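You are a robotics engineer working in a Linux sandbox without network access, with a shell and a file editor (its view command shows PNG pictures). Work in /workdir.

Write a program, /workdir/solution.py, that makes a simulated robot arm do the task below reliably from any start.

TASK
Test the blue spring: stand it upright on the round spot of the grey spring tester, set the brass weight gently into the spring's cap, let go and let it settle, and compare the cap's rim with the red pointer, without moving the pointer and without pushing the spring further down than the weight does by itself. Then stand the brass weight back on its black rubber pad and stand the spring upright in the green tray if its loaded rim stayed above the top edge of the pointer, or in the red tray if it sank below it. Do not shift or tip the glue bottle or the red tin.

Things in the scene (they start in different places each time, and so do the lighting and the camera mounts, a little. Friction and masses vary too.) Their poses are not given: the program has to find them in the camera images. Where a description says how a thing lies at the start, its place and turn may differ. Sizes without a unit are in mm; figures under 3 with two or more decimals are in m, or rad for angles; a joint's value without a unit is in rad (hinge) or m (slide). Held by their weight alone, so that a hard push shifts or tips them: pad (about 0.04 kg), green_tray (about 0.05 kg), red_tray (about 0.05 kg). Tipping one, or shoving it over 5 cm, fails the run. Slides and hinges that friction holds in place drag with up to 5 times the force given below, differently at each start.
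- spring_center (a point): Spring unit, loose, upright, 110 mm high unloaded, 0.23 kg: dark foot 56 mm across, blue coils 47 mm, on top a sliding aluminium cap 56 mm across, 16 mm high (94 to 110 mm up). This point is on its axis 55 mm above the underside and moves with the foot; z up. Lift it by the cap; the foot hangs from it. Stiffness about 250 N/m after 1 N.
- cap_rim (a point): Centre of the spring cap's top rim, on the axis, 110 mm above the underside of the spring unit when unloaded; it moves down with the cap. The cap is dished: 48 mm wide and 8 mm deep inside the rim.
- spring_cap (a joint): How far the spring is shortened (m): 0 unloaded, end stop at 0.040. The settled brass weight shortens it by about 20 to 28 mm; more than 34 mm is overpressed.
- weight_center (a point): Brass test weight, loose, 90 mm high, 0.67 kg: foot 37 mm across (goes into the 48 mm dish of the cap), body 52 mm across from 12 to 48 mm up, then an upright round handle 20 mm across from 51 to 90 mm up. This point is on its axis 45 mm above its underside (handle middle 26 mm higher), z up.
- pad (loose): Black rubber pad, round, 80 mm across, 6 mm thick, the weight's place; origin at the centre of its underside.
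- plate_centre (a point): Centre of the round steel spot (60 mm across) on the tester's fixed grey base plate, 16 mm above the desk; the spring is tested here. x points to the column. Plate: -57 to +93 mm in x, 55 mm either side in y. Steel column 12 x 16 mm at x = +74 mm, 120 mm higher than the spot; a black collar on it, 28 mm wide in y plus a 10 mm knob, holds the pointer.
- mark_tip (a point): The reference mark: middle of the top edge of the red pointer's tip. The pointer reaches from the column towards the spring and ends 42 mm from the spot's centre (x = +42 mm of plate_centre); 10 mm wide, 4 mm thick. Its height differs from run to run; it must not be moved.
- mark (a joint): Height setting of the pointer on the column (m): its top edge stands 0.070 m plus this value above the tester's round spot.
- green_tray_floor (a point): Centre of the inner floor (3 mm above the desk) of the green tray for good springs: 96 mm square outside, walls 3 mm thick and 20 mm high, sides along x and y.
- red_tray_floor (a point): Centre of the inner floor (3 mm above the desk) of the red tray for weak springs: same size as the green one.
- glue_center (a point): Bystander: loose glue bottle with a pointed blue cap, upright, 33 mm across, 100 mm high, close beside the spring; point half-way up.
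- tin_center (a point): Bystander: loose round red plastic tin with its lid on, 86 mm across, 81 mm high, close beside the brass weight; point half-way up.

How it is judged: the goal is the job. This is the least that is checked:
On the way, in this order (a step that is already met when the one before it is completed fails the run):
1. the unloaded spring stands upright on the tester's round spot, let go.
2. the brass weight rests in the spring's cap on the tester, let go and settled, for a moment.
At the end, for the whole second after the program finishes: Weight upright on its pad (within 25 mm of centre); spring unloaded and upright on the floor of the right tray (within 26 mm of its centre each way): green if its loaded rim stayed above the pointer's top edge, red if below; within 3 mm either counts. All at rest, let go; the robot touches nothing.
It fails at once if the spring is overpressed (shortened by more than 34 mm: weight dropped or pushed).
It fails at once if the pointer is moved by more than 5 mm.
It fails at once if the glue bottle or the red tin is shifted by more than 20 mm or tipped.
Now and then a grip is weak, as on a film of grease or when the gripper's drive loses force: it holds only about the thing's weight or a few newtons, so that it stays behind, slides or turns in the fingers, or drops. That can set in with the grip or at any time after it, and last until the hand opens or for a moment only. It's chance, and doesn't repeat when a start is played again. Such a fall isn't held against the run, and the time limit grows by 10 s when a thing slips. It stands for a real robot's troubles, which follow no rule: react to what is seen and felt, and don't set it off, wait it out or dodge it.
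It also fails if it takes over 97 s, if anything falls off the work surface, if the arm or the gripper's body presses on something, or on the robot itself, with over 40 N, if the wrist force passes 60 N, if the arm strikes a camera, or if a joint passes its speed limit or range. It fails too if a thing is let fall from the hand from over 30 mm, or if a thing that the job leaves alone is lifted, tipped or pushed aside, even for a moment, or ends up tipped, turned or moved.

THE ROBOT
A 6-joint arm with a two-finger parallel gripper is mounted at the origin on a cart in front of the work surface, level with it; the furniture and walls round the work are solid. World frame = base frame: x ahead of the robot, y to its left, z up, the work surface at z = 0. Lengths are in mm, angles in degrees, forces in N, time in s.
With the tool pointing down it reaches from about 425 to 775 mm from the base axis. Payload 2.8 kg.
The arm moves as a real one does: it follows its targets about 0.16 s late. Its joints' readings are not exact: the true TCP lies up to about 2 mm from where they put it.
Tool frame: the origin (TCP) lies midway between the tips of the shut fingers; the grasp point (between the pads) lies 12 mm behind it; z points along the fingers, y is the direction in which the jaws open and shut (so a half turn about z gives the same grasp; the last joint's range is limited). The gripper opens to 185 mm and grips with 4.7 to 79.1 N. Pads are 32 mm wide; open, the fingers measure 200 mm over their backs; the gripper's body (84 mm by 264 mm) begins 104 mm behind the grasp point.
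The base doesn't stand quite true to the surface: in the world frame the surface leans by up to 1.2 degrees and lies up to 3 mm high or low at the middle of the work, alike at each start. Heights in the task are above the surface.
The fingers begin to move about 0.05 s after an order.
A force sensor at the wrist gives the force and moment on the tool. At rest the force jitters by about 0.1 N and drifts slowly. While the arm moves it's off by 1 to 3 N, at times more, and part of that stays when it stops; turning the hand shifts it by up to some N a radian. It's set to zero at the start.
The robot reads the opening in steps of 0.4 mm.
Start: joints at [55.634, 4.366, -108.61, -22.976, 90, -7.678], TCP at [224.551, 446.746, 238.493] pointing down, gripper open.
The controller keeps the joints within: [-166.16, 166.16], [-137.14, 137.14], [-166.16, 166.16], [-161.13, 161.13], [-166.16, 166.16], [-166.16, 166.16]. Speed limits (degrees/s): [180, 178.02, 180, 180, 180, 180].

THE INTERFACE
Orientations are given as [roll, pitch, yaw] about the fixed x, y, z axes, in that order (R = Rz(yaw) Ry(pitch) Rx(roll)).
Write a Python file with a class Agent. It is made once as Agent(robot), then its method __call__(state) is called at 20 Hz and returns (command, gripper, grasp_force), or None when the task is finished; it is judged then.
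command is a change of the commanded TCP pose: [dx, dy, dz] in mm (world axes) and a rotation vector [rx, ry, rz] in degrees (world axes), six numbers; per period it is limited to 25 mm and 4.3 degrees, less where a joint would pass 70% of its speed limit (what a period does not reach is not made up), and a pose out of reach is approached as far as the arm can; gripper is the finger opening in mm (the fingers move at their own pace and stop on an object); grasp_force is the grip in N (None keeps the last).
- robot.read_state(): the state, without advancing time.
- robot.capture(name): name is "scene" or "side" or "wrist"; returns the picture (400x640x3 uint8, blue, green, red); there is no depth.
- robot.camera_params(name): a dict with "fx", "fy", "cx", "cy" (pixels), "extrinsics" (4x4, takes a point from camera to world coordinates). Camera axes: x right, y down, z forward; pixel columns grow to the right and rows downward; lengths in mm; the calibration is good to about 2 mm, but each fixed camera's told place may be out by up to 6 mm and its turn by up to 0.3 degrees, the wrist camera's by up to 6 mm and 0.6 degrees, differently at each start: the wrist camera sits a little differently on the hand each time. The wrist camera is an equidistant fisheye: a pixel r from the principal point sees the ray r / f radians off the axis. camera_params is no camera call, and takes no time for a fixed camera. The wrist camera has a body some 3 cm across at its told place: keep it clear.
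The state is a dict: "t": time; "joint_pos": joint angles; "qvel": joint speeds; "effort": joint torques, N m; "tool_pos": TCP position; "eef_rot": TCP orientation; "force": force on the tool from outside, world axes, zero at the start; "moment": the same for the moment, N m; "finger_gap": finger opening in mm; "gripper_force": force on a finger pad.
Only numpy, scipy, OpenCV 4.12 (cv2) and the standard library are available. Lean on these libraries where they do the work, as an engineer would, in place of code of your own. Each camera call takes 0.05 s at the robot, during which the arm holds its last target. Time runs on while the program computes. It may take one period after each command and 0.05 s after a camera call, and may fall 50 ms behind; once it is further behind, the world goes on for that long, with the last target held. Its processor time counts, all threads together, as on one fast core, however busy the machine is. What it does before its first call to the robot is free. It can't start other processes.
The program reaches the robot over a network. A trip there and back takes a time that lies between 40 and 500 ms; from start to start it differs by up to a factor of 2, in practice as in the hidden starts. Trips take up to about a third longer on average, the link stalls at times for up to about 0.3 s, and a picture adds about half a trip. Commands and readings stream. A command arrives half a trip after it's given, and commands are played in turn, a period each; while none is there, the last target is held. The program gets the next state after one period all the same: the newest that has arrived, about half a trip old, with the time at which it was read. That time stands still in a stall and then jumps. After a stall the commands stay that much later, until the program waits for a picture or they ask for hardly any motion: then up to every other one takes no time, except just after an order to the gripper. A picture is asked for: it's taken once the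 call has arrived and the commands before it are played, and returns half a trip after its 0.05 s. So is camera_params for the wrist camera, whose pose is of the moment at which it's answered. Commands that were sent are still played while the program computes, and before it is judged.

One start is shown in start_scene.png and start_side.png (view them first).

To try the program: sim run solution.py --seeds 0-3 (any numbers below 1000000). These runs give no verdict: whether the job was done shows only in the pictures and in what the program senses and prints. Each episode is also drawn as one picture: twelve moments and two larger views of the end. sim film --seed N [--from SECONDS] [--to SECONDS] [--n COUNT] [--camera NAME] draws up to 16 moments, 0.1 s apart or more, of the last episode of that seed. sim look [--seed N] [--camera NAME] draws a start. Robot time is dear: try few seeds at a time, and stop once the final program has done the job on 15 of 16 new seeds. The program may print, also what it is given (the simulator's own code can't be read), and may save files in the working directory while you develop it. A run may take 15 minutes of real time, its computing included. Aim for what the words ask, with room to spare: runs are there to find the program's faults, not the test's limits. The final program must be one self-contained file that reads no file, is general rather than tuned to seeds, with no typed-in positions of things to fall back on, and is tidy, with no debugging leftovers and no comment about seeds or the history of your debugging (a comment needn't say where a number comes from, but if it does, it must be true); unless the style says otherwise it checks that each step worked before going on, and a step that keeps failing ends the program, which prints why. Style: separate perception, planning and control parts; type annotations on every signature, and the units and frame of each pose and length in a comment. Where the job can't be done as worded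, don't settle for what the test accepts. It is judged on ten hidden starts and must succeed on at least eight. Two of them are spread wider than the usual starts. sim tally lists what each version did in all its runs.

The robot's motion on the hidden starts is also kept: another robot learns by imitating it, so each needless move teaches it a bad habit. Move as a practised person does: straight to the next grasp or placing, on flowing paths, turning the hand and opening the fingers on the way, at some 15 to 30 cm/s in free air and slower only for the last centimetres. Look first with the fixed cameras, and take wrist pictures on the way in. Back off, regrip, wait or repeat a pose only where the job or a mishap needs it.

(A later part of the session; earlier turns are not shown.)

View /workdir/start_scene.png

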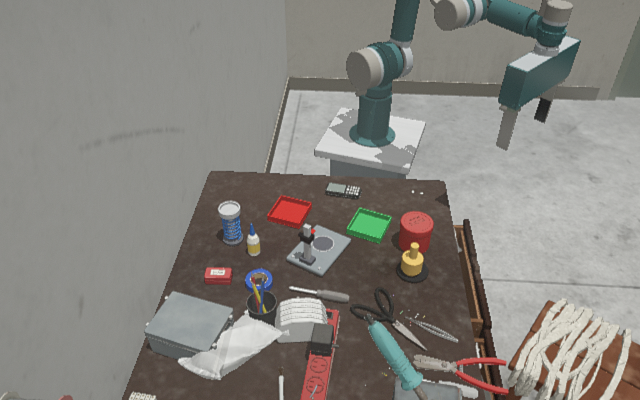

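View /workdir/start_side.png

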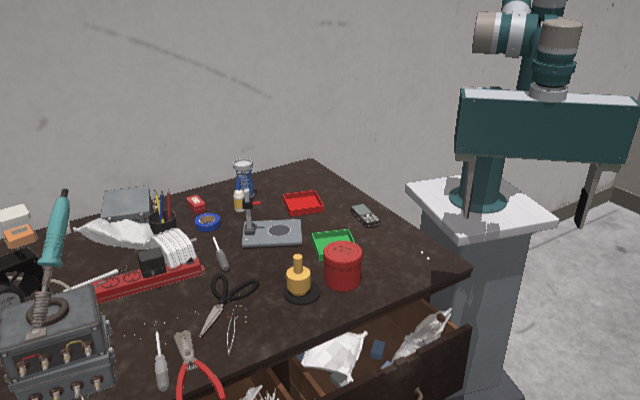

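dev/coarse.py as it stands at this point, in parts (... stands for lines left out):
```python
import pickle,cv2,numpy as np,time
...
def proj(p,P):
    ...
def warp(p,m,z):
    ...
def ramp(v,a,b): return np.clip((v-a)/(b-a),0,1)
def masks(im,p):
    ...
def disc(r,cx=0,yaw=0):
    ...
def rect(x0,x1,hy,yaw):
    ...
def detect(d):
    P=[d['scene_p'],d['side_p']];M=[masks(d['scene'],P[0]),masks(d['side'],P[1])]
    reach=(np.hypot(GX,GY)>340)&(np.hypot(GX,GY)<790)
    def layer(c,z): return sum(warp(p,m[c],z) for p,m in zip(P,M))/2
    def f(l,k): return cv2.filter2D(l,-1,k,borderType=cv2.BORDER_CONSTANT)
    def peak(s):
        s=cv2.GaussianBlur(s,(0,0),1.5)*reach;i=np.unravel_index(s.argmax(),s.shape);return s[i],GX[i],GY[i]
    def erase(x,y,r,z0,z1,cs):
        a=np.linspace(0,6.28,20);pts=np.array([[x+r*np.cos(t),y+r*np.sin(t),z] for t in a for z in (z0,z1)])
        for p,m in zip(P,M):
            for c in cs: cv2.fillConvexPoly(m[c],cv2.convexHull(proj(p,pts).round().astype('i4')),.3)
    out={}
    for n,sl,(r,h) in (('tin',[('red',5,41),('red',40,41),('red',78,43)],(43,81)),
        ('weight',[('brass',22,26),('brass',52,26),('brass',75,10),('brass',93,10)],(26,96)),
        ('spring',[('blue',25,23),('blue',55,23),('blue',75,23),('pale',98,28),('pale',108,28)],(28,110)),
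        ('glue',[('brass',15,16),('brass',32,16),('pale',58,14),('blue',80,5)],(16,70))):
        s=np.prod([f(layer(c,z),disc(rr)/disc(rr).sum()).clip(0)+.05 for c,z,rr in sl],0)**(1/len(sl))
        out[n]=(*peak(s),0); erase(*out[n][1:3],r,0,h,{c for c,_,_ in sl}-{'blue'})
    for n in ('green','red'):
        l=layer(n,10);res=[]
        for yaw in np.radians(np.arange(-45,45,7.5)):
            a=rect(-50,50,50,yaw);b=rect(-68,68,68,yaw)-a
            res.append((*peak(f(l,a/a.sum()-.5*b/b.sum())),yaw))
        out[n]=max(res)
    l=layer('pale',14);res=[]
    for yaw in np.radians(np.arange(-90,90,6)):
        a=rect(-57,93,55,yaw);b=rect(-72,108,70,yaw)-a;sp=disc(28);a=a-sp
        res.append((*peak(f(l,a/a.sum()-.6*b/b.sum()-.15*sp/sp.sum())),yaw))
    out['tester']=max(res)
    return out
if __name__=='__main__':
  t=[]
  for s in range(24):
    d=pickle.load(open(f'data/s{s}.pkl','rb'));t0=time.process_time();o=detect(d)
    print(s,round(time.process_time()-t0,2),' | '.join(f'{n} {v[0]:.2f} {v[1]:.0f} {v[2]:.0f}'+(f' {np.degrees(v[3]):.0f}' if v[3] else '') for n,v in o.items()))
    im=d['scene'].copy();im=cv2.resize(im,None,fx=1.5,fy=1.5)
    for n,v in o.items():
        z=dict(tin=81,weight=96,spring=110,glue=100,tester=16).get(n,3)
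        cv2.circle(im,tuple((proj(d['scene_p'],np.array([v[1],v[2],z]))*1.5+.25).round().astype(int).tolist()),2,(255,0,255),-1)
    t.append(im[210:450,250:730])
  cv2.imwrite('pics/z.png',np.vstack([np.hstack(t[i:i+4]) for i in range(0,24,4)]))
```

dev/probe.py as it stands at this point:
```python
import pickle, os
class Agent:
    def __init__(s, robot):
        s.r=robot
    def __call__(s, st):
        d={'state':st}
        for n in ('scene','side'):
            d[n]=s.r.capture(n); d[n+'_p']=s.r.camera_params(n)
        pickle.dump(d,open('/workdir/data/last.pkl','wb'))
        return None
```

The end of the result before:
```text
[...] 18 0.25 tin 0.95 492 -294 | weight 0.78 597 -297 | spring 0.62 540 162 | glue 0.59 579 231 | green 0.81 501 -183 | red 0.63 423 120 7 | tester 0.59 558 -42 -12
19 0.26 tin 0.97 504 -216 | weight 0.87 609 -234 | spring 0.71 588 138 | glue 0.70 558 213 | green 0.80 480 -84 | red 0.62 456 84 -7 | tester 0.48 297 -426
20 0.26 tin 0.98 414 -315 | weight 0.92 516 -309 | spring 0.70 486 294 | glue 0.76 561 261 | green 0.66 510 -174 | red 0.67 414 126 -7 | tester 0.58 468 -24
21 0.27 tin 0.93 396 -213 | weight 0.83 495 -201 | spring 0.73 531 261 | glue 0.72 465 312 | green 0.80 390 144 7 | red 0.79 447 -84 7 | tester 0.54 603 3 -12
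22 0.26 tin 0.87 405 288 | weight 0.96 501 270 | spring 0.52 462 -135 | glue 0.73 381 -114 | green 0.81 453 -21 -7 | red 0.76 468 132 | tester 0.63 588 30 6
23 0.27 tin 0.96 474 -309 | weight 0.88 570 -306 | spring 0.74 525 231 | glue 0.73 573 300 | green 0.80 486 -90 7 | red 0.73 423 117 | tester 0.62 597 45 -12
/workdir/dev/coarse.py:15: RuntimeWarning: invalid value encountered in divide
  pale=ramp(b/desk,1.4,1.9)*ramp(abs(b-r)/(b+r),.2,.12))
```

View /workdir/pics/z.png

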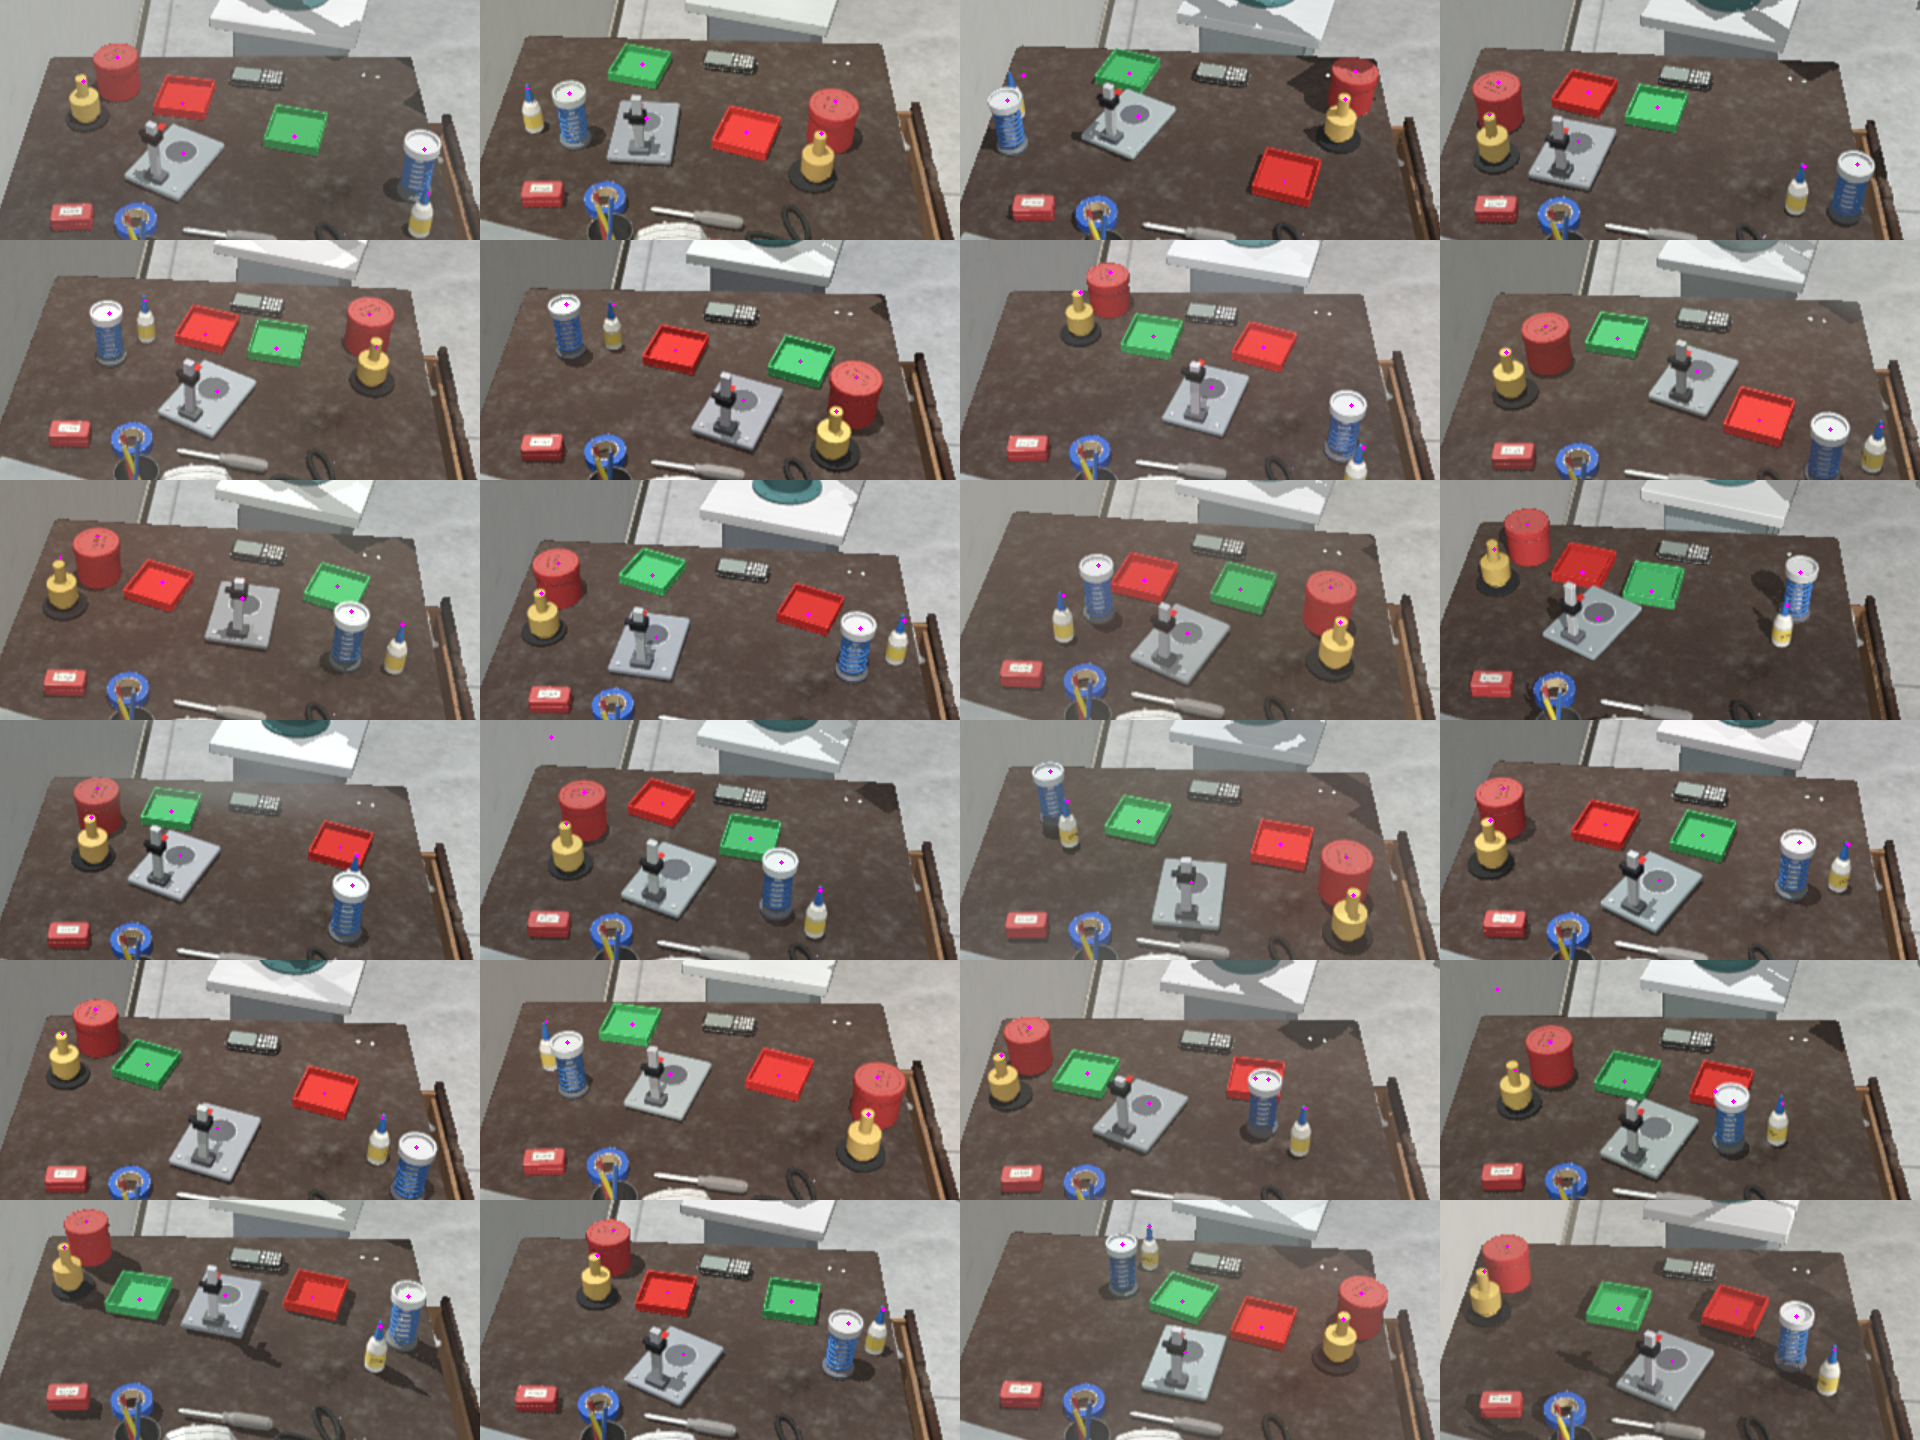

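```bash
cd /workdir; cat > dev/explore.py <<'E'
import numpy as np,pickle
from scipy.spatial.transform import Rotation as R
exec(open('/workdir/dev/coarse.py').read().split("if __name__")[0])
class Agent:
    def __init__(s,robot): s.r=robot;s.g=s.run();s.log=[];s.pics=[];s.gap=185
    def __call__(s,st):
        s.st=st
        c=next(s.g,None); s.log.append((st,s.p.copy(),s.yaw)); 
        if c is None: pickle.dump(dict(log=s.log,pics=s.pics,det=s.o),open('/workdir/data/last.pkl','wb'))
        return c
    def pic(s,n):
        t0=s.r.read_state();im=s.r.capture(n);t1=s.r.read_state();p=s.r.camera_params(n);s.pics.append((n,im,p,t0,t1,s.r.read_state()));return im,p
    def move(s,p,yaw,v=250):
        p0,y0=s.p.copy(),s.yaw;p=np.array(p,float);n=int(max(np.linalg.norm(p-p0)/v*1.6,abs(yaw-y0)/45,.6)*20)
        for i in range(1,n+1):
            u=i/n;u=u**3*(10-15*u+6*u*u);q=p0+(p-p0)*u;y=y0+(yaw-y0)*u
            c=[*(q-s.p),0,0,y-s.yaw];s.p,s.yaw=q,y;yield c,s.gap,20
        for i in range(8): yield [0]*6,s.gap,20
    def run(s):
        s.p=np.array([224.551,446.746,238.493]);s.yaw=63.312
        d={}
        for n in('scene','side','wrist'): d[n],d[n+'_p']=s.pic(n)
        o=s.o=detect(d)
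        for n,z,gap in sorted((('spring',165,80),('tester',190,56),('weight',150,45)),key=lambda a:-o[a[0]][2]):
            x,y=o[n][1:3];s.gap=gap
            yaw=105 if y<-180 else np.degrees(o[n][3]) if n=='tester' else 30
            yield from s.move([x,y,z],yaw); s.pic('wrist')
            if n=='tester':
                yield from s.move([x,y,108],yaw,60); s.pic('wrist');s.pic('side')
                yield from s.move([x,y,z],yaw)
        s.pic('scene');s.pic('side')
E
for s in 15 2; do sim run dev/explore.py --seeds $s; mv data/last.pkl data/e$s.pkl; done
cat > dev/v.py <<'E'
import pickle,cv2,numpy as np
t=[]
for s in (15,2):
    d=pickle.load(open(f'data/e{s}.pkl','rb'))
    t.append([p[1] for p in d['pics'][3:] if p[0]!='side'][:5]+[d['pics'][-1][1]])
    for p in d['pics']: print(p[0],[round(q['t'],3) for q in p[3:]],p[4]['tool_pos'].round(2),p[4]['eef_rot'].round(2),p[4]['finger_gap'])
    if s==15:
      for st,p,y in d['log'][::2]: print(round(st['t'],2),p.round(1),(st['tool_pos']-p).round(1),st['force'].round(2),st['moment'].round(3),round(st['finger_gap'],1))
t=t[0]+t[1]
cv2.imwrite('pics/z.png',np.vstack([np.hstack(t[i:i+3]) for i in range(0,12,3)]))
E
python3 dev/v.py
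```

View /workdir/pics/z.png

```text
seed 15: ran (14.59 s, 0.32 s of it while the program computed)
  peaks (forces smoothed over 0.04 s; joint_speed as a share of its limit): {'wrist_N': 2.47, 'joint_speed': 0.56}
  printed:
    <string>:15: RuntimeWarning: invalid value encountered in divide
seed 15 drawn, picture: /workdir/pics/film_25_15.png
1 run
seed 2: ran (15.65 s, 0.32 s of it while the program computed)
  peaks (forces smoothed over 0.04 s; joint_speed as a share of its limit): {'wrist_N': 2.36, 'joint_speed': 0.5}
  printed:
    <string>:15: RuntimeWarning: invalid value encountered in divide
seed 2 drawn, picture: /workdir/pics/film_26_2.png
1 run
scene [0.0, 0.108, 0.108] [224.28 446.34 237.71] [-1.7999e+02  1.1000e-01  6.3310e+01] 184.60000000000002
side [0.108, 0.258, 0.258] [224.26 446.34 237.7 ] [-1.7998e+02  1.1000e-01  6.3310e+01] 184.60000000000002
wrist [0.258, 0.4, 0.467] [224.26 446.35 237.72] [-1.7998e+02  1.1000e-01  6.3310e+01] 184.60000000000002
wrist [3.633, 3.783, 3.842] [527.91 222.14 165.07] [ 1.800e+02 -1.000e-02  3.002e+01] 79.875
wrist [5.642, 5.792, 5.85] [599.98  12.5  190.08] [-1.800e+02 -1.000e-02 -1.195e+01] 56.09
wrist [8.4, 8.55, 8.608] [600.03  11.96 108.06] [-1.800e+02 -1.000e-02 -1.201e+01] 56.09
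side [8.608, 8.758, 8.758] [600.02  11.96 108.03] [-180.     -0.    -12.01] 56.09
wrist [12.758, 12.9, 12.967] [ 645.09 -269.81  150.17] [1.7999e+02 1.0000e-02 1.0501e+02] 45.085
scene [12.967, 13.117, 13.117] [ 645.08 -269.81  150.03] [180.     0.   105.02] 45.085
side [13.117, 13.258, 13.258] [ 645.04 -269.93  150.02] [180.     0.   105.01] 45.085
0.0 [224.6 446.7 238.5] [-0.3 -0.4 -0.8] [0. 0. 0.] [ 0.     0.004 -0.003] 184.6
0.88 [225.2 446.3 238.3] [-0.9  0.1 -0.6] [-0.07 -0.11 -0.2 ] [ 0.002 -0.004 -0.005] 184.6
0.98 [227.3 444.7 237.8] [-3.   1.6 -0.1] [-0.05  0.14 -0.15] [-0.001 -0.004  0.   ] 175.7
1.08 [231.6 441.5 236.8] [-7.3  4.8  1. ] [ 0.02  0.07 -0.05] [ 0.008 -0.003 -0.002] 158.0
1.18 [238.6 436.4 235.1] [-13.5   9.6   3.1] [-0.08  0.62 -0.43] [ 0.012  0.023 -0.007] 139.5
1.28 [248.4 429.1 232.7] [-19.9  15.2   5.6] [-0.28  0.57  0.07] [0.035 0.031 0.008] 120.7
1.38 [261.1 419.7 229.7] [-27.1  20.5   7.2] [-0.45  0.82 -0.51] [ 0.028  0.032 -0.001] 101.9
1.48 [276.5 408.3 225.9] [-34.5  25.7   8.6] [-0.84  0.64  0.24] [0.027 0.037 0.003] 84.5
1.58 [294.5 395.  221.6] [-41.4  30.9  10.2] [ 0.67 -1.7   0.48] [0.034 0.033 0.01 ] 80.6
1.68 [314.5 380.1 216.7] [-47.7  35.6  11.9] [0.13 0.24 0.43] [ 0.032  0.031 -0.004] 80.2
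1.78 [336.2 364.1 211.5] [-53.1  39.7  14.5] [0.89 0.95 0.78] [0.032 0.028 0.001] 79.9
1.88 [358.9 347.2 206. ] [-57.1  43.   17. ] [-0.6   0.87  0.22] [ 0.008  0.033 -0.002] 79.9
1.98 [382.1 330.1 200.3] [-59.8  45.1  17.8] [-1.47 -0.32  1.3 ] [0.001 0.023 0.004] 79.9
2.08 [405.1 313.  194.8] [-61.   45.9  18. ] [-1.2  1.9  1.4] [-0.004  0.017  0.01 ] 79.9
2.18 [427.4 296.5 189.4] [-60.7  45.3  17.6] [-0.28  1.44 -0.68] [ 0.013 -0.003  0.005] 79.9
2.28 [448.3 281.  184.3] [-60.5  42.5  14.8] [-0.45 -1.27 -1.66] [-0.024  0.011 -0.004] 79.9
2.38 [467.3 266.9 179.7] [-57.9  39.3  12.7] [ 0.17 -0.16 -1.34] [-0.01  -0.002 -0.001] 79.9
2.48 [484.1 254.5 175.6] [-52.8  35.7  11.8] [ 1.14 -0.06  0.33] [-0.017 -0.029 -0.005] 79.9
2.58 [498.2 244.1 172.2] [-46.7  31.1  10.3] [-1.06 -0.22  0.59] [-0.016 -0.039  0.006] 79.9
2.68 [509.5 235.7 169.5] [-39.8  25.9   8.6] [ 1.21  0.15 -0.2 ] [-0.016 -0.036 -0.002] 79.9
2.78 [517.8 229.5 167.5] [-32.3  20.3   6.7] [-0.24  0.68 -1.48] [-0.028 -0.025  0.003] 79.9
2.88 [523.4 225.4 166.1] [-23.9  15.1   5.2] [ 0.04 -0.16 -0.72] [-0.042 -0.051 -0.006] 79.9
2.98 [526.5 223.1 165.4] [-15.8  10.3   3.6] [ 0.71 -0.22 -0.27] [-0.029 -0.055 -0.005] 79.9
3.08 [527.8 222.1 165. ] [-9.2  6.   2. ] [ 0.72 -0.97  0.06] [-0.03  -0.038 -0.016] 79.9
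3.18 [528. 222. 165.] [-4.4  2.8  0.8] [ 0.49 -0.29 -0.23] [-0.022 -0.036  0.003] 79.9
3.28 [528. 222. 165.] [-1.7  1.1  0.3] [ 0.29 -0.35 -0.85] [-0.022 -0.027  0.004] 79.9
3.38 [528. 222. 165.] [-0.6  0.4  0.1] [ 0.23 -0.26  0.19] [-0.008 -0.013 -0.006] 79.9
3.48 [528. 222. 165.] [-0.3  0.3  0.2] [0.03 0.01 0.13] [-0.01   0.007  0.002] 79.9
3.58 [528. 222. 165.] [-0.2  0.3  0.2] [-0.13 -0.06  0.2 ] [ 0.003 -0.001 -0.006] 79.9
3.89 [528.2 221.3 165.1] [-0.3  0.8 -0.1] [0.   0.12 0.22] [-0.005 -0.004  0.002] 79.9
3.99 [529.7 217.1 165.6] [-1.7  4.9 -0.6] [ 0.06 -0.13  0.27] [-0.002 -0.004  0.005] 77.7
4.09 [533.  207.4 166.7] [-4.9 14.3 -1.7] [-0.38  0.04 -0.19] [0.012 0.005 0.006] 62.8
4.19 [538.4 191.6 168.6] [-9.5 28.1 -3.6] [-0.69  0.33 -0.29] [ 0.055  0.032 -0.001] 56.8
4.29 [545.7 170.3 171.2] [-14.3  43.3  -6.1] [-0.92  1.31  0.74] [ 0.087  0.018 -0.001] 56.1
4.39 [554.5 144.7 174.2] [-18.9  56.9  -8.6] [ 0.27  0.85 -0.01] [ 0.078  0.022 -0.006] 56.1
4.49 [564.  117.  177.5] [-22.3  66.9  -9.3] [ 0.31  0.34 -0.47] [0.063 0.026 0.001] 56.1
4.59 [573.5  89.3 180.8] [-23.8  72.1  -9.6] [-0.31  0.95  0.  ] [0.046 0.015 0.001] 56.1
4.69 [582.3  63.7 183.8] [-23.7  71.7  -9.4] [1.06 0.41 1.16] [ 0.021  0.005 -0.008] 56.1
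4.79 [589.6  42.4 186.4] [-21.3  65.5  -6.9] [ 2.    0.3  -0.67] [-0.018  0.01   0.001] 56.1
4.89 [595.   26.6 188.3] [-17.2  54.4  -3.9] [ 2.83 -1.48  1.16] [-0.045 -0.002 -0.014] 56.1
4.99 [598.3  16.9 189.4] [-12.4  39.9  -2.1] [ 0.8  -1.55 -0.02] [-0.075 -0.014 -0.023] 56.1
5.09 [599.8  12.7 189.9] [-7.3 24.4 -0.4] [-0.01 -1.32  1.89] [-0.089 -0.022 -0.017] 56.1
5.19 [600.  12. 190.] [-3.1 11.2  0.8] [ 0.91 -0.67  0.68] [-0.1   -0.019 -0.021] 56.1
5.29 [600.  12. 190.] [-0.8  3.6  0.8] [ 0.33 -1.44  0.29] [-0.075 -0.016 -0.011] 56.1
5.39 [600.  12. 190.] [-0.1  0.9  0.5] [ 0.16 -1.06  0.43] [-0.039 -0.017 -0.016] 56.1
5.49 [600.  12. 190.] [-0.   0.5  0.3] [ 0.27 -0.69  0.14] [ 0.001  0.002 -0.017] 56.1
5.59 [600.  12. 190.] [-0.   0.5  0.2] [ 0.13 -0.38 -0.06] [-0.003 -0.001 -0.011] 56.1
5.9 [600.   12.  189.9] [-0.   0.4  0.1] [ 0.25 -0.32 -0.01] [-0.002 -0.008 -0.022] 56.1
6.0 [600.   12.  189.4] [-0.   0.1  0.6] [-0.02 -0.21  0.11] [-0.006 -0.008 -0.005] 56.1
6.1 [600.   12.  188.2] [-0.   0.   1.8] [ 0.06 -0.58 -0.11] [-0.01  -0.002 -0.009] 56.1
6.2 [600.   12.  186.1] [-0.  -0.   3.7] [-0.01 -0.35  0.25] [-0.008  0.    -0.015] 56.1
6.3 [600.   12.  182.9] [-0.1 -0.   6.3] [-0.   -0.4   0.62] [-0.005 -0.011 -0.001] 56.1
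6.4 [600.   12.  178.8] [ 1.  -0.1 10.1] [ 0.74 -0.98  0.48] [-0.002 -0.02  -0.015] 56.1
6.5 [600.   12.  173.7] [ 1.6 -0.2 13.2] [ 0.42 -0.55  0.13] [-0.013 -0.011 -0.01 ] 56.1
6.6 [600.   12.  167.8] [ 0.8 -0.1 14.6] [ 0.15 -0.36  0.34] [ 0.003  0.014 -0.015] 56.1
6.7 [600.   12.  161.3] [ 0.4 -0.1 16.1] [ 0.66 -0.75  0.84] [-0.013 -0.004 -0.002] 56.1
6.8 [600.   12.  154.3] [ 0.2 -0.1 17.5] [-0.24 -0.26 -0.36] [-0.009  0.003 -0.015] 56.1
6.9 [600.   12.  147.2] [ 0.1 -0.1 18.4] [-0.02 -0.36  0.92] [ 0.001 -0.009 -0.018] 56.1
7.0 [600.   12.  140.1] [ 0.1 -0.  18.7] [-0.71 -0.33  0.78] [-0.007 -0.002 -0.011] 56.1
7.1 [600.   12.  133.4] [ 0.  -0.  18.4] [ 0.6 -0.2  0.4] [-0.007 -0.002 -0.019] 56.1
7.2 [600.   12.  127.1] [-0.  -0.  17.5] [ 0.79 -0.8  -0.23] [-0.007 -0.004 -0.013] 56.1
7.3 [600.   12.  121.6] [-0.1 -0.  16.1] [-0.35 -0.76  0.46] [-0.007 -0.007 -0.016] 56.1
7.4 [600.  12. 117.] [-0.1 -0.  14.1] [ 0.56 -0.67 -0.13] [ 0.004 -0.008 -0.02 ] 56.1
7.5 [600.   12.  113.4] [-0.1 -0.  11.8] [ 0.25 -0.29 -0.16] [ 0.004 -0.01  -0.014] 56.1
7.6 [600.   12.  110.7] [-0.1 -0.   9.3] [ 0.37 -0.56  0.02] [-0.002 -0.001 -0.012] 56.1
7.7 [600.   12.  109.1] [-0.1 -0.   6.7] [ 0.14 -0.23 -0.14] [-0.011  0.001 -0.013] 56.1
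7.8 [600.   12.  108.3] [-0.1 -0.   4.3] [ 0.13 -0.49  0.27] [-0.008 -0.007 -0.011] 56.1
7.9 [600.  12. 108.] [-0.1 -0.   2.2] [ 0.32 -0.93  0.27] [-0.003 -0.008 -0.011] 56.1
8.0 [600.  12. 108.] [-0.  -0.   0.9] [ 0.05 -0.06  0.21] [-0.007 -0.001 -0.015] 56.1
8.1 [600.  12. 108.] [ 0.  -0.   0.3] [ 0.05 -0.37  0.08] [-0.005 -0.003 -0.006] 56.1
8.2 [600.  12. 108.] [ 0.1 -0.   0.2] [ 0.06 -0.27  0.15] [ 0.004 -0.007 -0.012] 56.1
8.3 [600.  12. 108.] [ 0.1 -0.   0.2] [-0.01 -0.41  0.17] [-0.007 -0.005 -0.013] 56.1
8.4 [600.   12.  108.4] [ 0.1 -0.1 -0.3] [ 0.08 -0.59  0.29] [-0.016 -0.009 -0.016] 56.1
8.86 [600.   12.  116.5] [ 0.  -0.  -8.5] [ 0.09 -0.54  0.14] [ 0.001 -0.002 -0.018] 56.1
8.96 [600.   12.  136.4] [  0.   -0.  -28.4] [ 0.35 -0.46  0.29] [-0.    -0.007 -0.012] 56.1
9.06 [600.   12.  161.6] [ -2.1   0.2 -53.9] [ 0.55 -0.94 -1.64] [ 0.002 -0.02  -0.012] 56.1
9.16 [600.   12.  181.5] [ -4.8   0.4 -64.9] [ 0.65  0.08 -2.26] [ 0.001  0.007 -0.002] 56.1
9.26 [600.   12.  189.6] [ -3.4   0.3 -51.2] [ 0.73 -0.06 -0.88] [-0.012 -0.02  -0.017] 56.1
9.36 [600.  12. 190.] [ -1.5   0.1 -27.3] [1.28 0.13 1.08] [-0.    -0.011 -0.018] 56.1
9.46 [600.  12. 190.] [ -0.1  -0.  -10.2] [-0.41 -0.13  1.02] [-0.011 -0.012 -0.013] 56.1
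9.56 [600.  12. 190.] [-0.4  0.  -4.2] [-0.03 -0.66  0.79] [-0.004  0.006 -0.017] 56.1
9.66 [600.  12. 190.] [-1.2  0.1 -3.5] [-0.12 -0.41 -0.22] [-0.009 -0.001 -0.004] 56.1
9.76 [600.  12. 190.] [-1.1  0.1 -2.8] [ 0.06 -0.86 -0.14] [-0.014 -0.011 -0.015] 56.1
9.86 [600.1  11.5 189.9] [-0.7  0.5 -1.7] [ 0.2  -0.02  0.22] [-0.007 -0.002 -0.01 ] 56.1
9.96 [600.3   9.8 189.7] [-0.7  2.1 -0.7] [ 0.12 -0.21  0.08] [-0.    -0.001 -0.009] 48.3
10.06 [600.9   6.4 189.2] [-1.1  5.5  0.2] [ 0.68 -0.21  0.  ] [-0.005 -0.    -0.019] 45.4
10.16 [601.8   0.9 188.4] [-1.7 10.4  1.2] [-0.34 -0.85  0.05] [ 0.012  0.005 -0.003] 45.1
10.26 [603.   -6.9 187.3] [-2.6 15.9  2.7] [ 0.09 -0.33  0.68] [ 0.029  0.004 -0.014] 45.1
10.36 [604.7 -17.2 185.9] [-3.7 21.9  4.7] [-0.82 -0.01  0.02] [ 0.034  0.013 -0.02 ] 45.1
10.46 [606.7 -29.8 184.1] [-4.9 28.2  6.6] [-0.16 -0.32  0.93] [ 0.037  0.013 -0.017] 45.1
10.56 [609.  -44.5 182. ] [-6.4 34.5  7.2] [-0.04  0.71  1.02] [ 0.035  0.003 -0.016] 45.1
10.66 [611.7 -61.2 179.6] [-7.7 40.3  7.7] [-0.27  1.34 -0.38] [ 0.028  0.001 -0.015] 45.1
10.76 [614.6 -79.4 177. ] [-8.4 45.3  8.4] [ 1.07 -0.34  0.55] [ 0.029 -0.004 -0.022] 45.1
10.86 [617.7 -98.8 174.3] [-9.  49.4  9. ] [ 0.68  0.14 -0.49] [ 0.014  0.003 -0.014] 45.1
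10.96 [ 620.9 -118.8  171.4] [-9.5 52.5  9.4] [-0.52  0.4  -0.75] [ 0.027 -0.007 -0.011] 45.1
11.06 [ 624.1 -139.2  168.6] [-9.7 54.3  9.7] [-0.46  1.85 -0.73] [ 0.018  0.004 -0.002] 45.1
11.16 [ 627.3 -159.2  165.7] [-9.5 54.8 10.1] [-0.44  1.94  1.68] [ 0.01   0.002 -0.008] 45.1
11.26 [ 630.4 -178.6  163. ] [-8.7 53.9 10.5] [0.99 1.32 1.5 ] [ 0.005  0.011 -0.003] 45.1
11.36 [ 633.3 -196.8  160.4] [-7.6 51.7 10.9] [ 0.41 -0.32 -0.21] [-0.011 -0.001 -0.005] 45.1
11.46 [ 636.  -213.5  158. ] [-7.2 48.5 10.4] [-0.02 -1.12  0.24] [ 0.003  0.009 -0.005] 45.1
11.56 [ 638.3 -228.2  155.9] [-6.5 44.2  9.8] [0.84 1.06 1.69] [-0.022  0.02  -0.   ] 45.1
11.66 [ 640.3 -240.8  154.1] [-5.7 39.1  9. ] [-1.58 -1.38  0.44] [-0.021  0.01   0.005] 45.1
11.76 [ 642.  -251.1  152.7] [-4.9 33.2  8.2] [ 0.29 -0.83  1.42] [-0.026  0.013  0.006] 45.1
11.86 [ 643.2 -258.9  151.6] [-3.9 26.9  7.3] [-0.56 -0.38  0.43] [-0.023  0.015  0.014] 45.1
11.96 [ 644.1 -264.4  150.8] [-2.9 20.5  6.4] [-1.25 -0.15  0.36] [-0.046  0.005  0.007] 45.1
12.06 [ 644.7 -267.8  150.3] [-1.9 14.4  5.6] [-0.41  0.02  0.52] [-0.035  0.013  0.004] 45.1
12.16 [ 644.9 -269.5  150.1] [-1.1  8.9  4.8] [-0.15 -0.77 -0.27] [-0.03   0.01   0.011] 45.1
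12.26 [ 645. -270.  150.] [-0.3  4.4  4.2] [-0.02 -0.09  0.02] [-0.027  0.006  0.005] 45.1
12.36 [ 645. -270.  150.] [0.1 1.5 3.6] [-0.42 -0.15  0.5 ] [-0.023  0.005  0.009] 45.1
12.46 [ 645. -270.  150.] [0.2 0.4 2.3] [-0.46  0.19  0.12] [-0.012  0.019  0.01 ] 45.1
12.56 [ 645. -270.  150.] [0.1 0.2 1.2] [-0.17  0.15  0.56] [0.004 0.011 0.006] 45.1
12.66 [ 645. -270.  150.] [0.1 0.2 0.6] [-0.1   0.16  0.27] [-0.001  0.01   0.007] 45.1
12.76 [ 645. -270.  150.] [0.1 0.2 0.4] [-0.16 -0.15  0.05] [-0.005  0.012  0.008] 45.1
scene [0.0, 0.15, 0.15] [224.27 446.35 237.71] [-1.7998e+02  1.1000e-01  6.3310e+01] 184.60000000000002
side [0.15, 0.35, 0.35] [224.26 446.34 237.7 ] [-1.7998e+02  1.1000e-01  6.3310e+01] 184.60000000000002
wrist [0.35, 0.542, 0.642] [224.27 446.34 237.7 ] [-1.7999e+02  1.1000e-01  6.3310e+01] 184.60000000000002
wrist [3.308, 3.508, 3.608] [446.86 249.17 150.07] [-1.800e+02 -1.000e-02  3.003e+01] 45.085
wrist [6.258, 6.458, 6.558] [521.99 -98.83 190.01] [-180.     -0.    -11.98] 56.09
wrist [9.108, 9.308, 9.408] [522.03 -99.01 108.06] [ 1.8e+02 -1.0e-02 -1.2e+01] 56.09
side [9.408, 9.6, 9.6] [522.01 -99.   108.01] [-180.   -0.  -12.] 56.09
wrist [13.6, 13.8, 13.9] [ 657.   -275.96  165.13] [1.7999e+02 1.0000e-02 1.0500e+02] 79.875
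scene [13.9, 14.1, 14.1] [ 657.01 -275.96  165.02] [180.  -0. 105.] 79.875
side [14.1, 14.3, 14.3] [ 657.01 -275.96  165.  ] [180.  -0. 105.] 79.875
```

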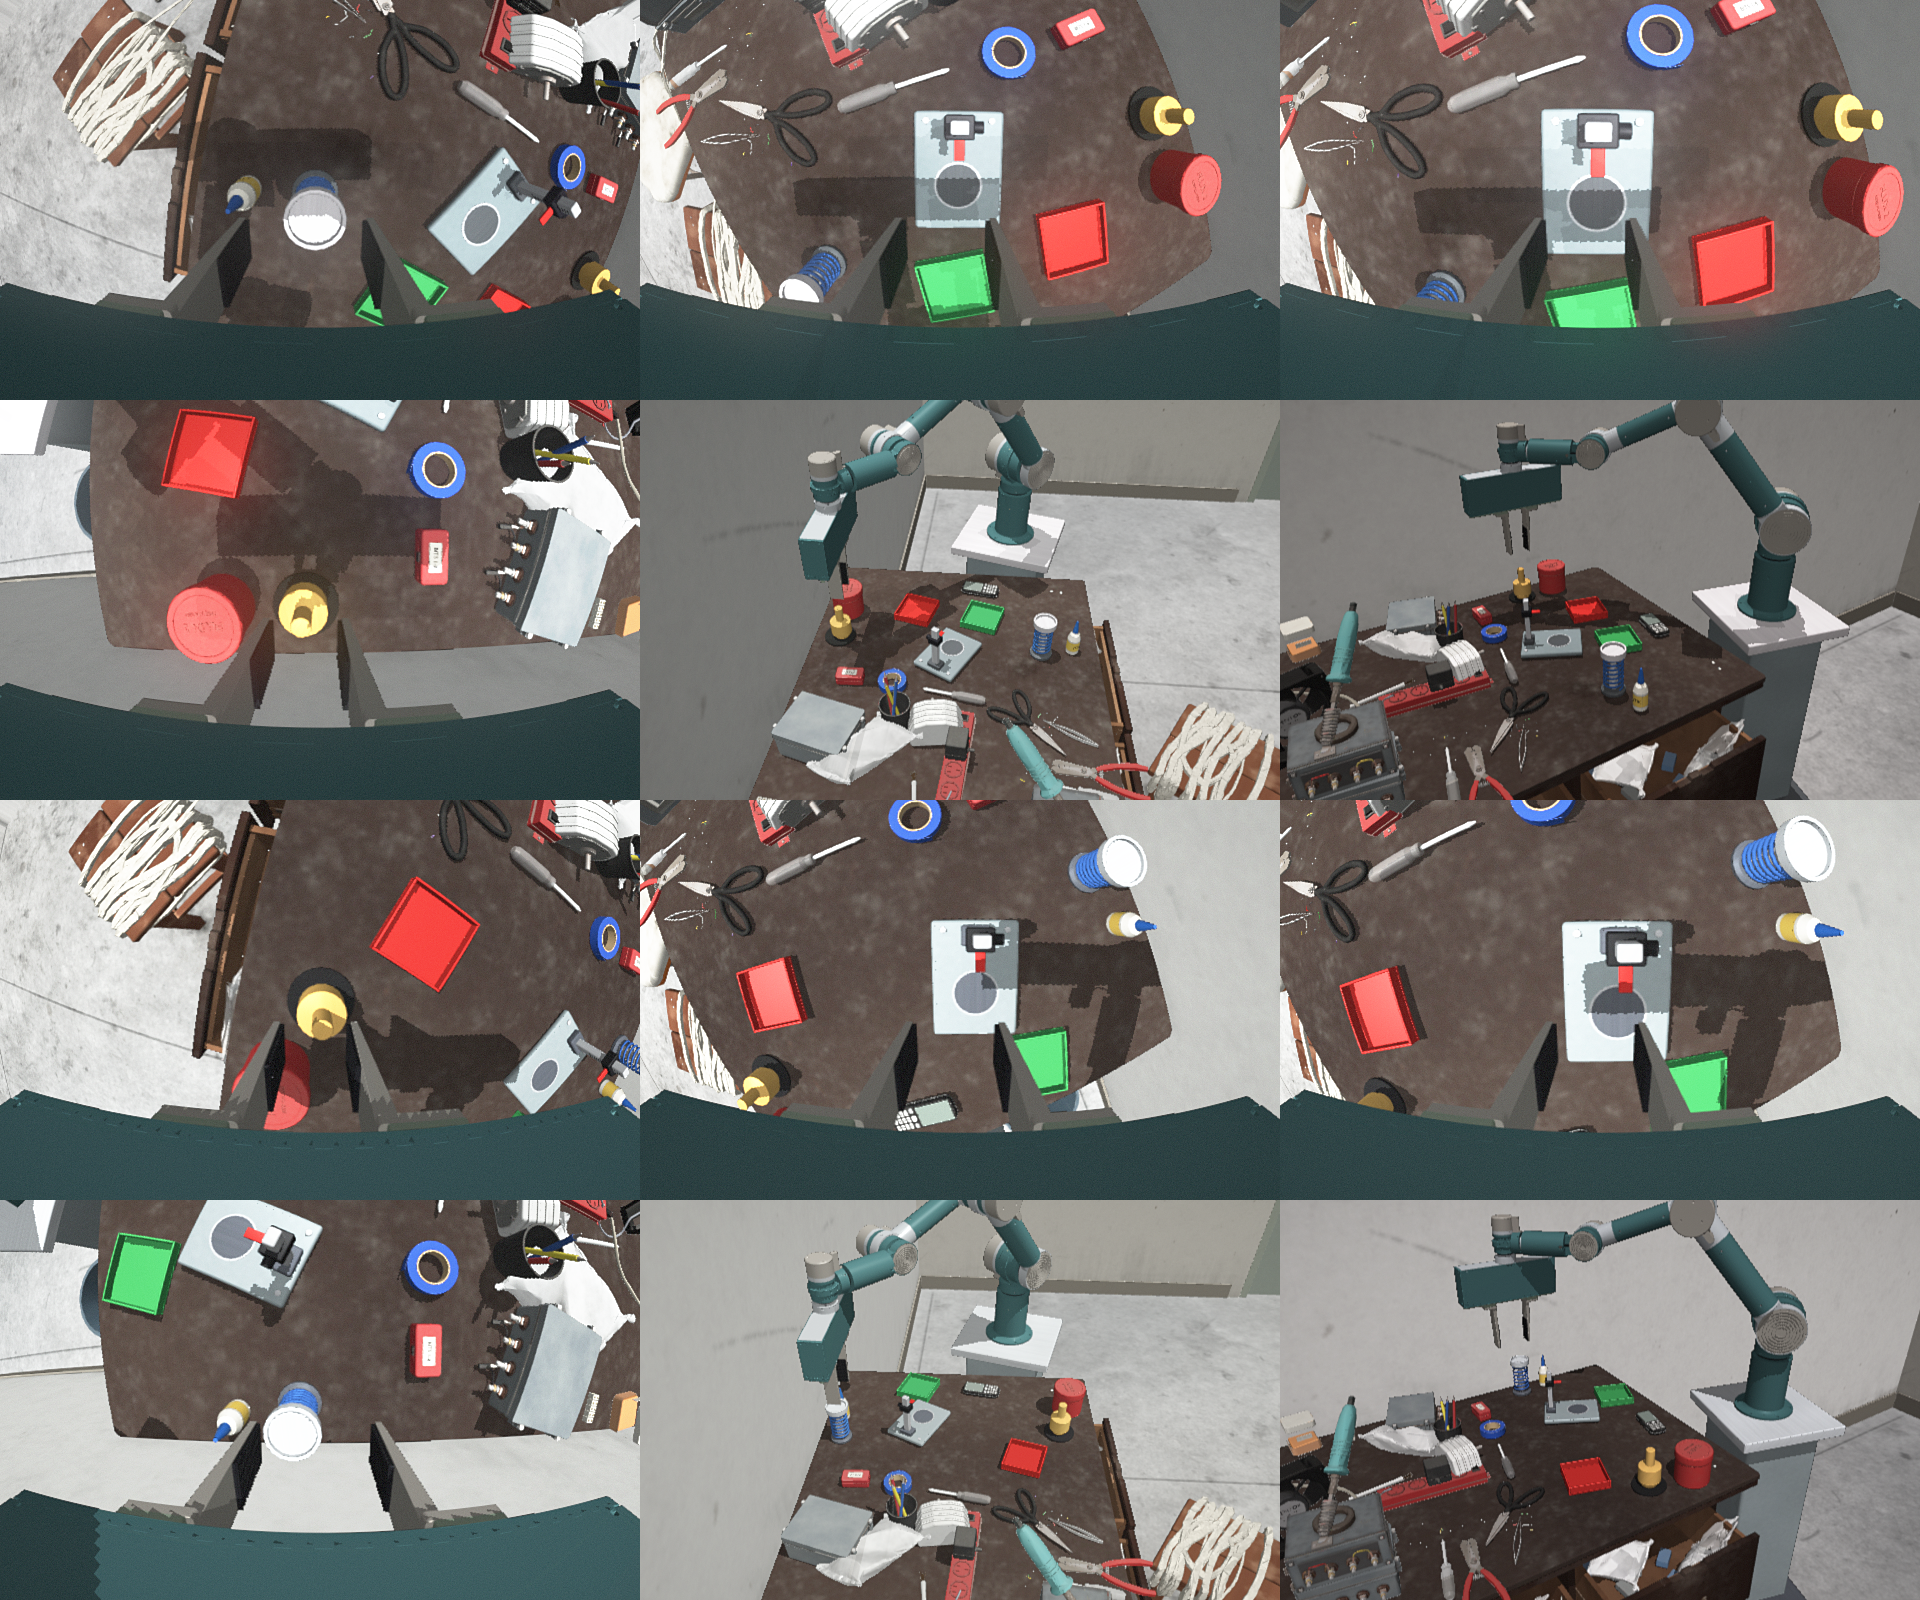

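```bash
cd /workdir; cat > dev/v.py <<'E'
import pickle,cv2,numpy as np
A=pickle.load(open('data/e15.pkl','rb'))['pics'];B=pickle.load(open('data/e2.pkl','rb'))['pics']
def c(im,x,y,w=80): return cv2.resize(im[y-w:y+w,x-w:x+w],None,fx=320/w,fy=320/w,interpolation=cv2.INTER_CUBIC)
t=[c(A[5][1],318,180),c(A[3][1],510,205),c(A[3][1],300,215),c(A[7][1],305,220,53.333.__floor__()+11),c(B[7][1],255,80),c(B[7][1],280,225,64),c(A[5][1],555,125,64),c(B[5][1],530,80),c(B[3][1],315,235)]
cv2.imwrite('pics/z.png',np.vstack([np.hstack(t[i:i+3]) for i in range(0,9,3)]))
from scipy.spatial.transform import Rotation as R
for P in (A,B):
  for n,im,p,_,_,st in P:
    if n=='wrist':
        T=np.eye(4);T[:3,:3]=R.from_euler('xyz',st['eef_rot'],degrees=True).as_matrix();T[:3,3]=st['tool_pos']
        H=np.linalg.inv(T)@p['extrinsics'];print(H[:3,3].round(2),R.from_matrix(H[:3,:3]).as_euler('xyz',degrees=True).round(3))
E
python3 dev/v.py
```

View /workdir/pics/z.png

```text
[  84.22    6.58 -209.43] [-1.4943e+01 -8.6000e-02  9.0003e+01]
[  84.21    6.59 -209.44] [-1.4942e+01 -8.5000e-02  9.0004e+01]
[  84.22    6.58 -209.44] [-1.4942e+01 -8.5000e-02  9.0003e+01]
[  84.21    6.58 -209.43] [-1.4942e+01 -8.6000e-02  9.0004e+01]
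[  84.21    6.58 -209.44] [-1.4942e+01 -8.6000e-02  9.0004e+01]
[  84.21    6.58 -209.44] [-1.4942e+01 -8.5000e-02  9.0003e+01]
[  84.21    6.59 -209.43] [-1.4943e+01 -8.5000e-02  9.0004e+01]
[  84.21    6.58 -209.44] [-1.4941e+01 -8.5000e-02  9.0003e+01]
[  84.21    6.58 -209.45] [-1.4941e+01 -8.6000e-02  9.0004e+01]
[  84.21    6.58 -209.44] [-1.4942e+01 -8.5000e-02  9.0003e+01]
```

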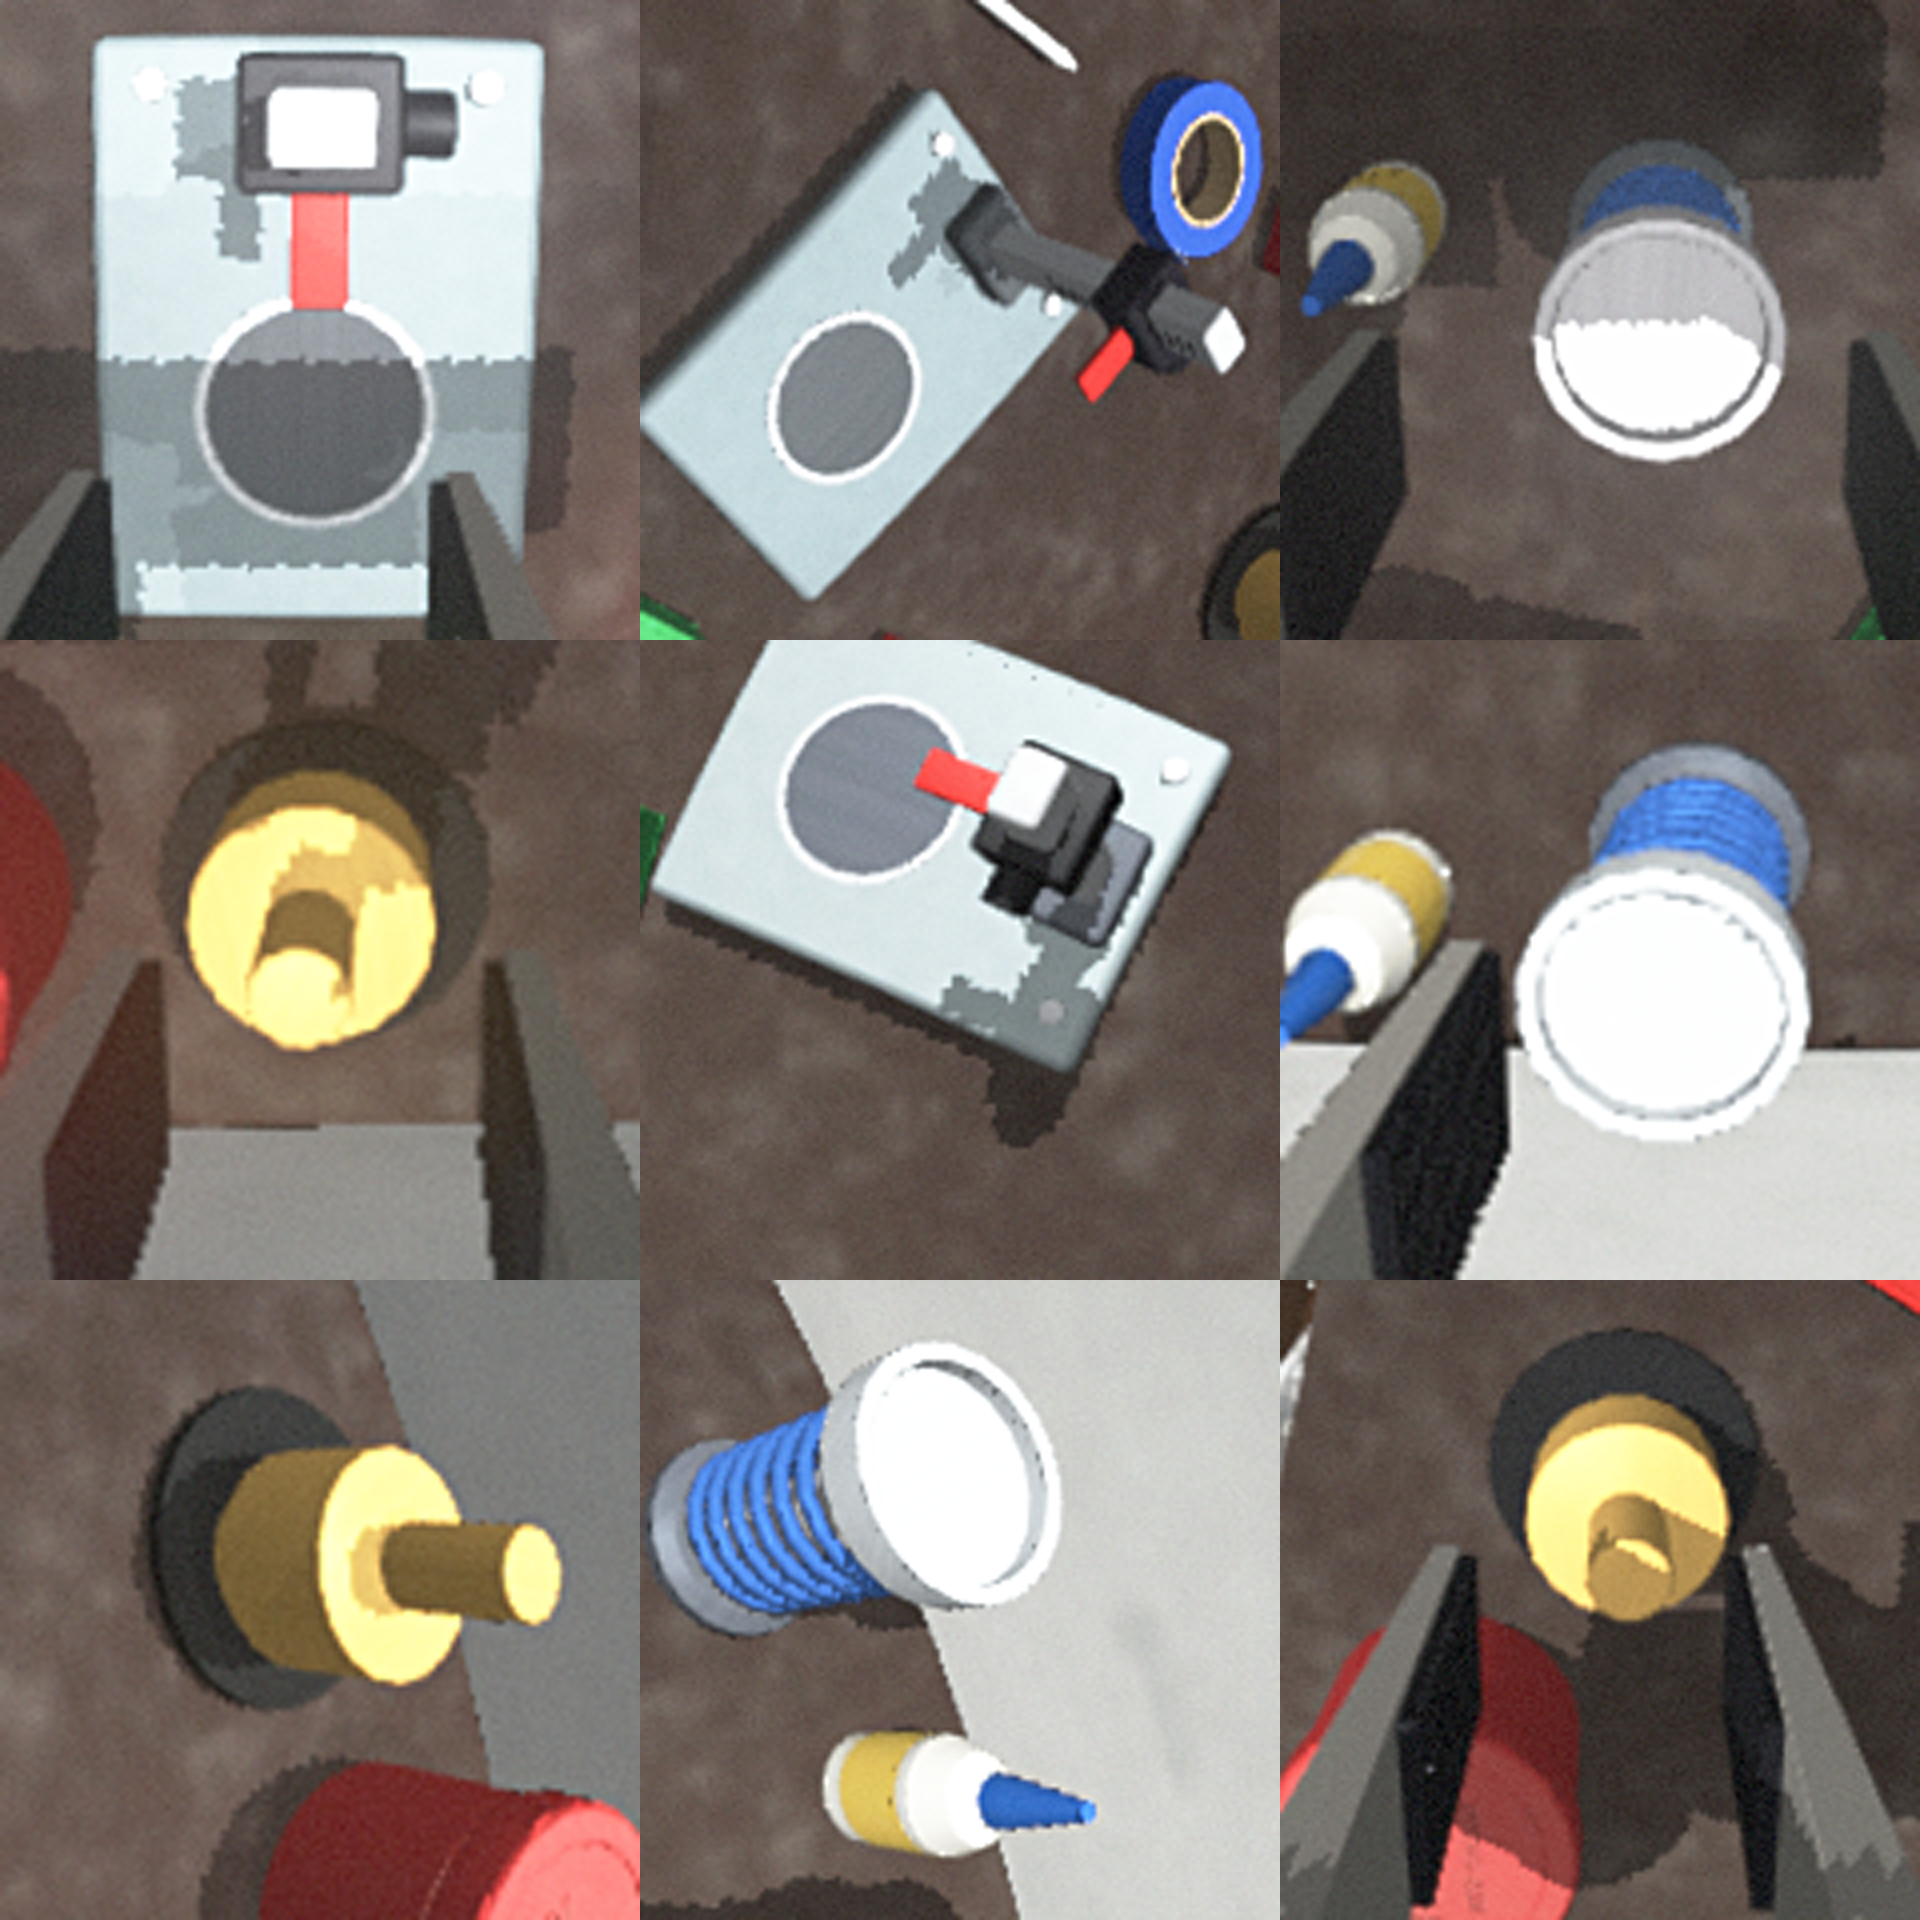

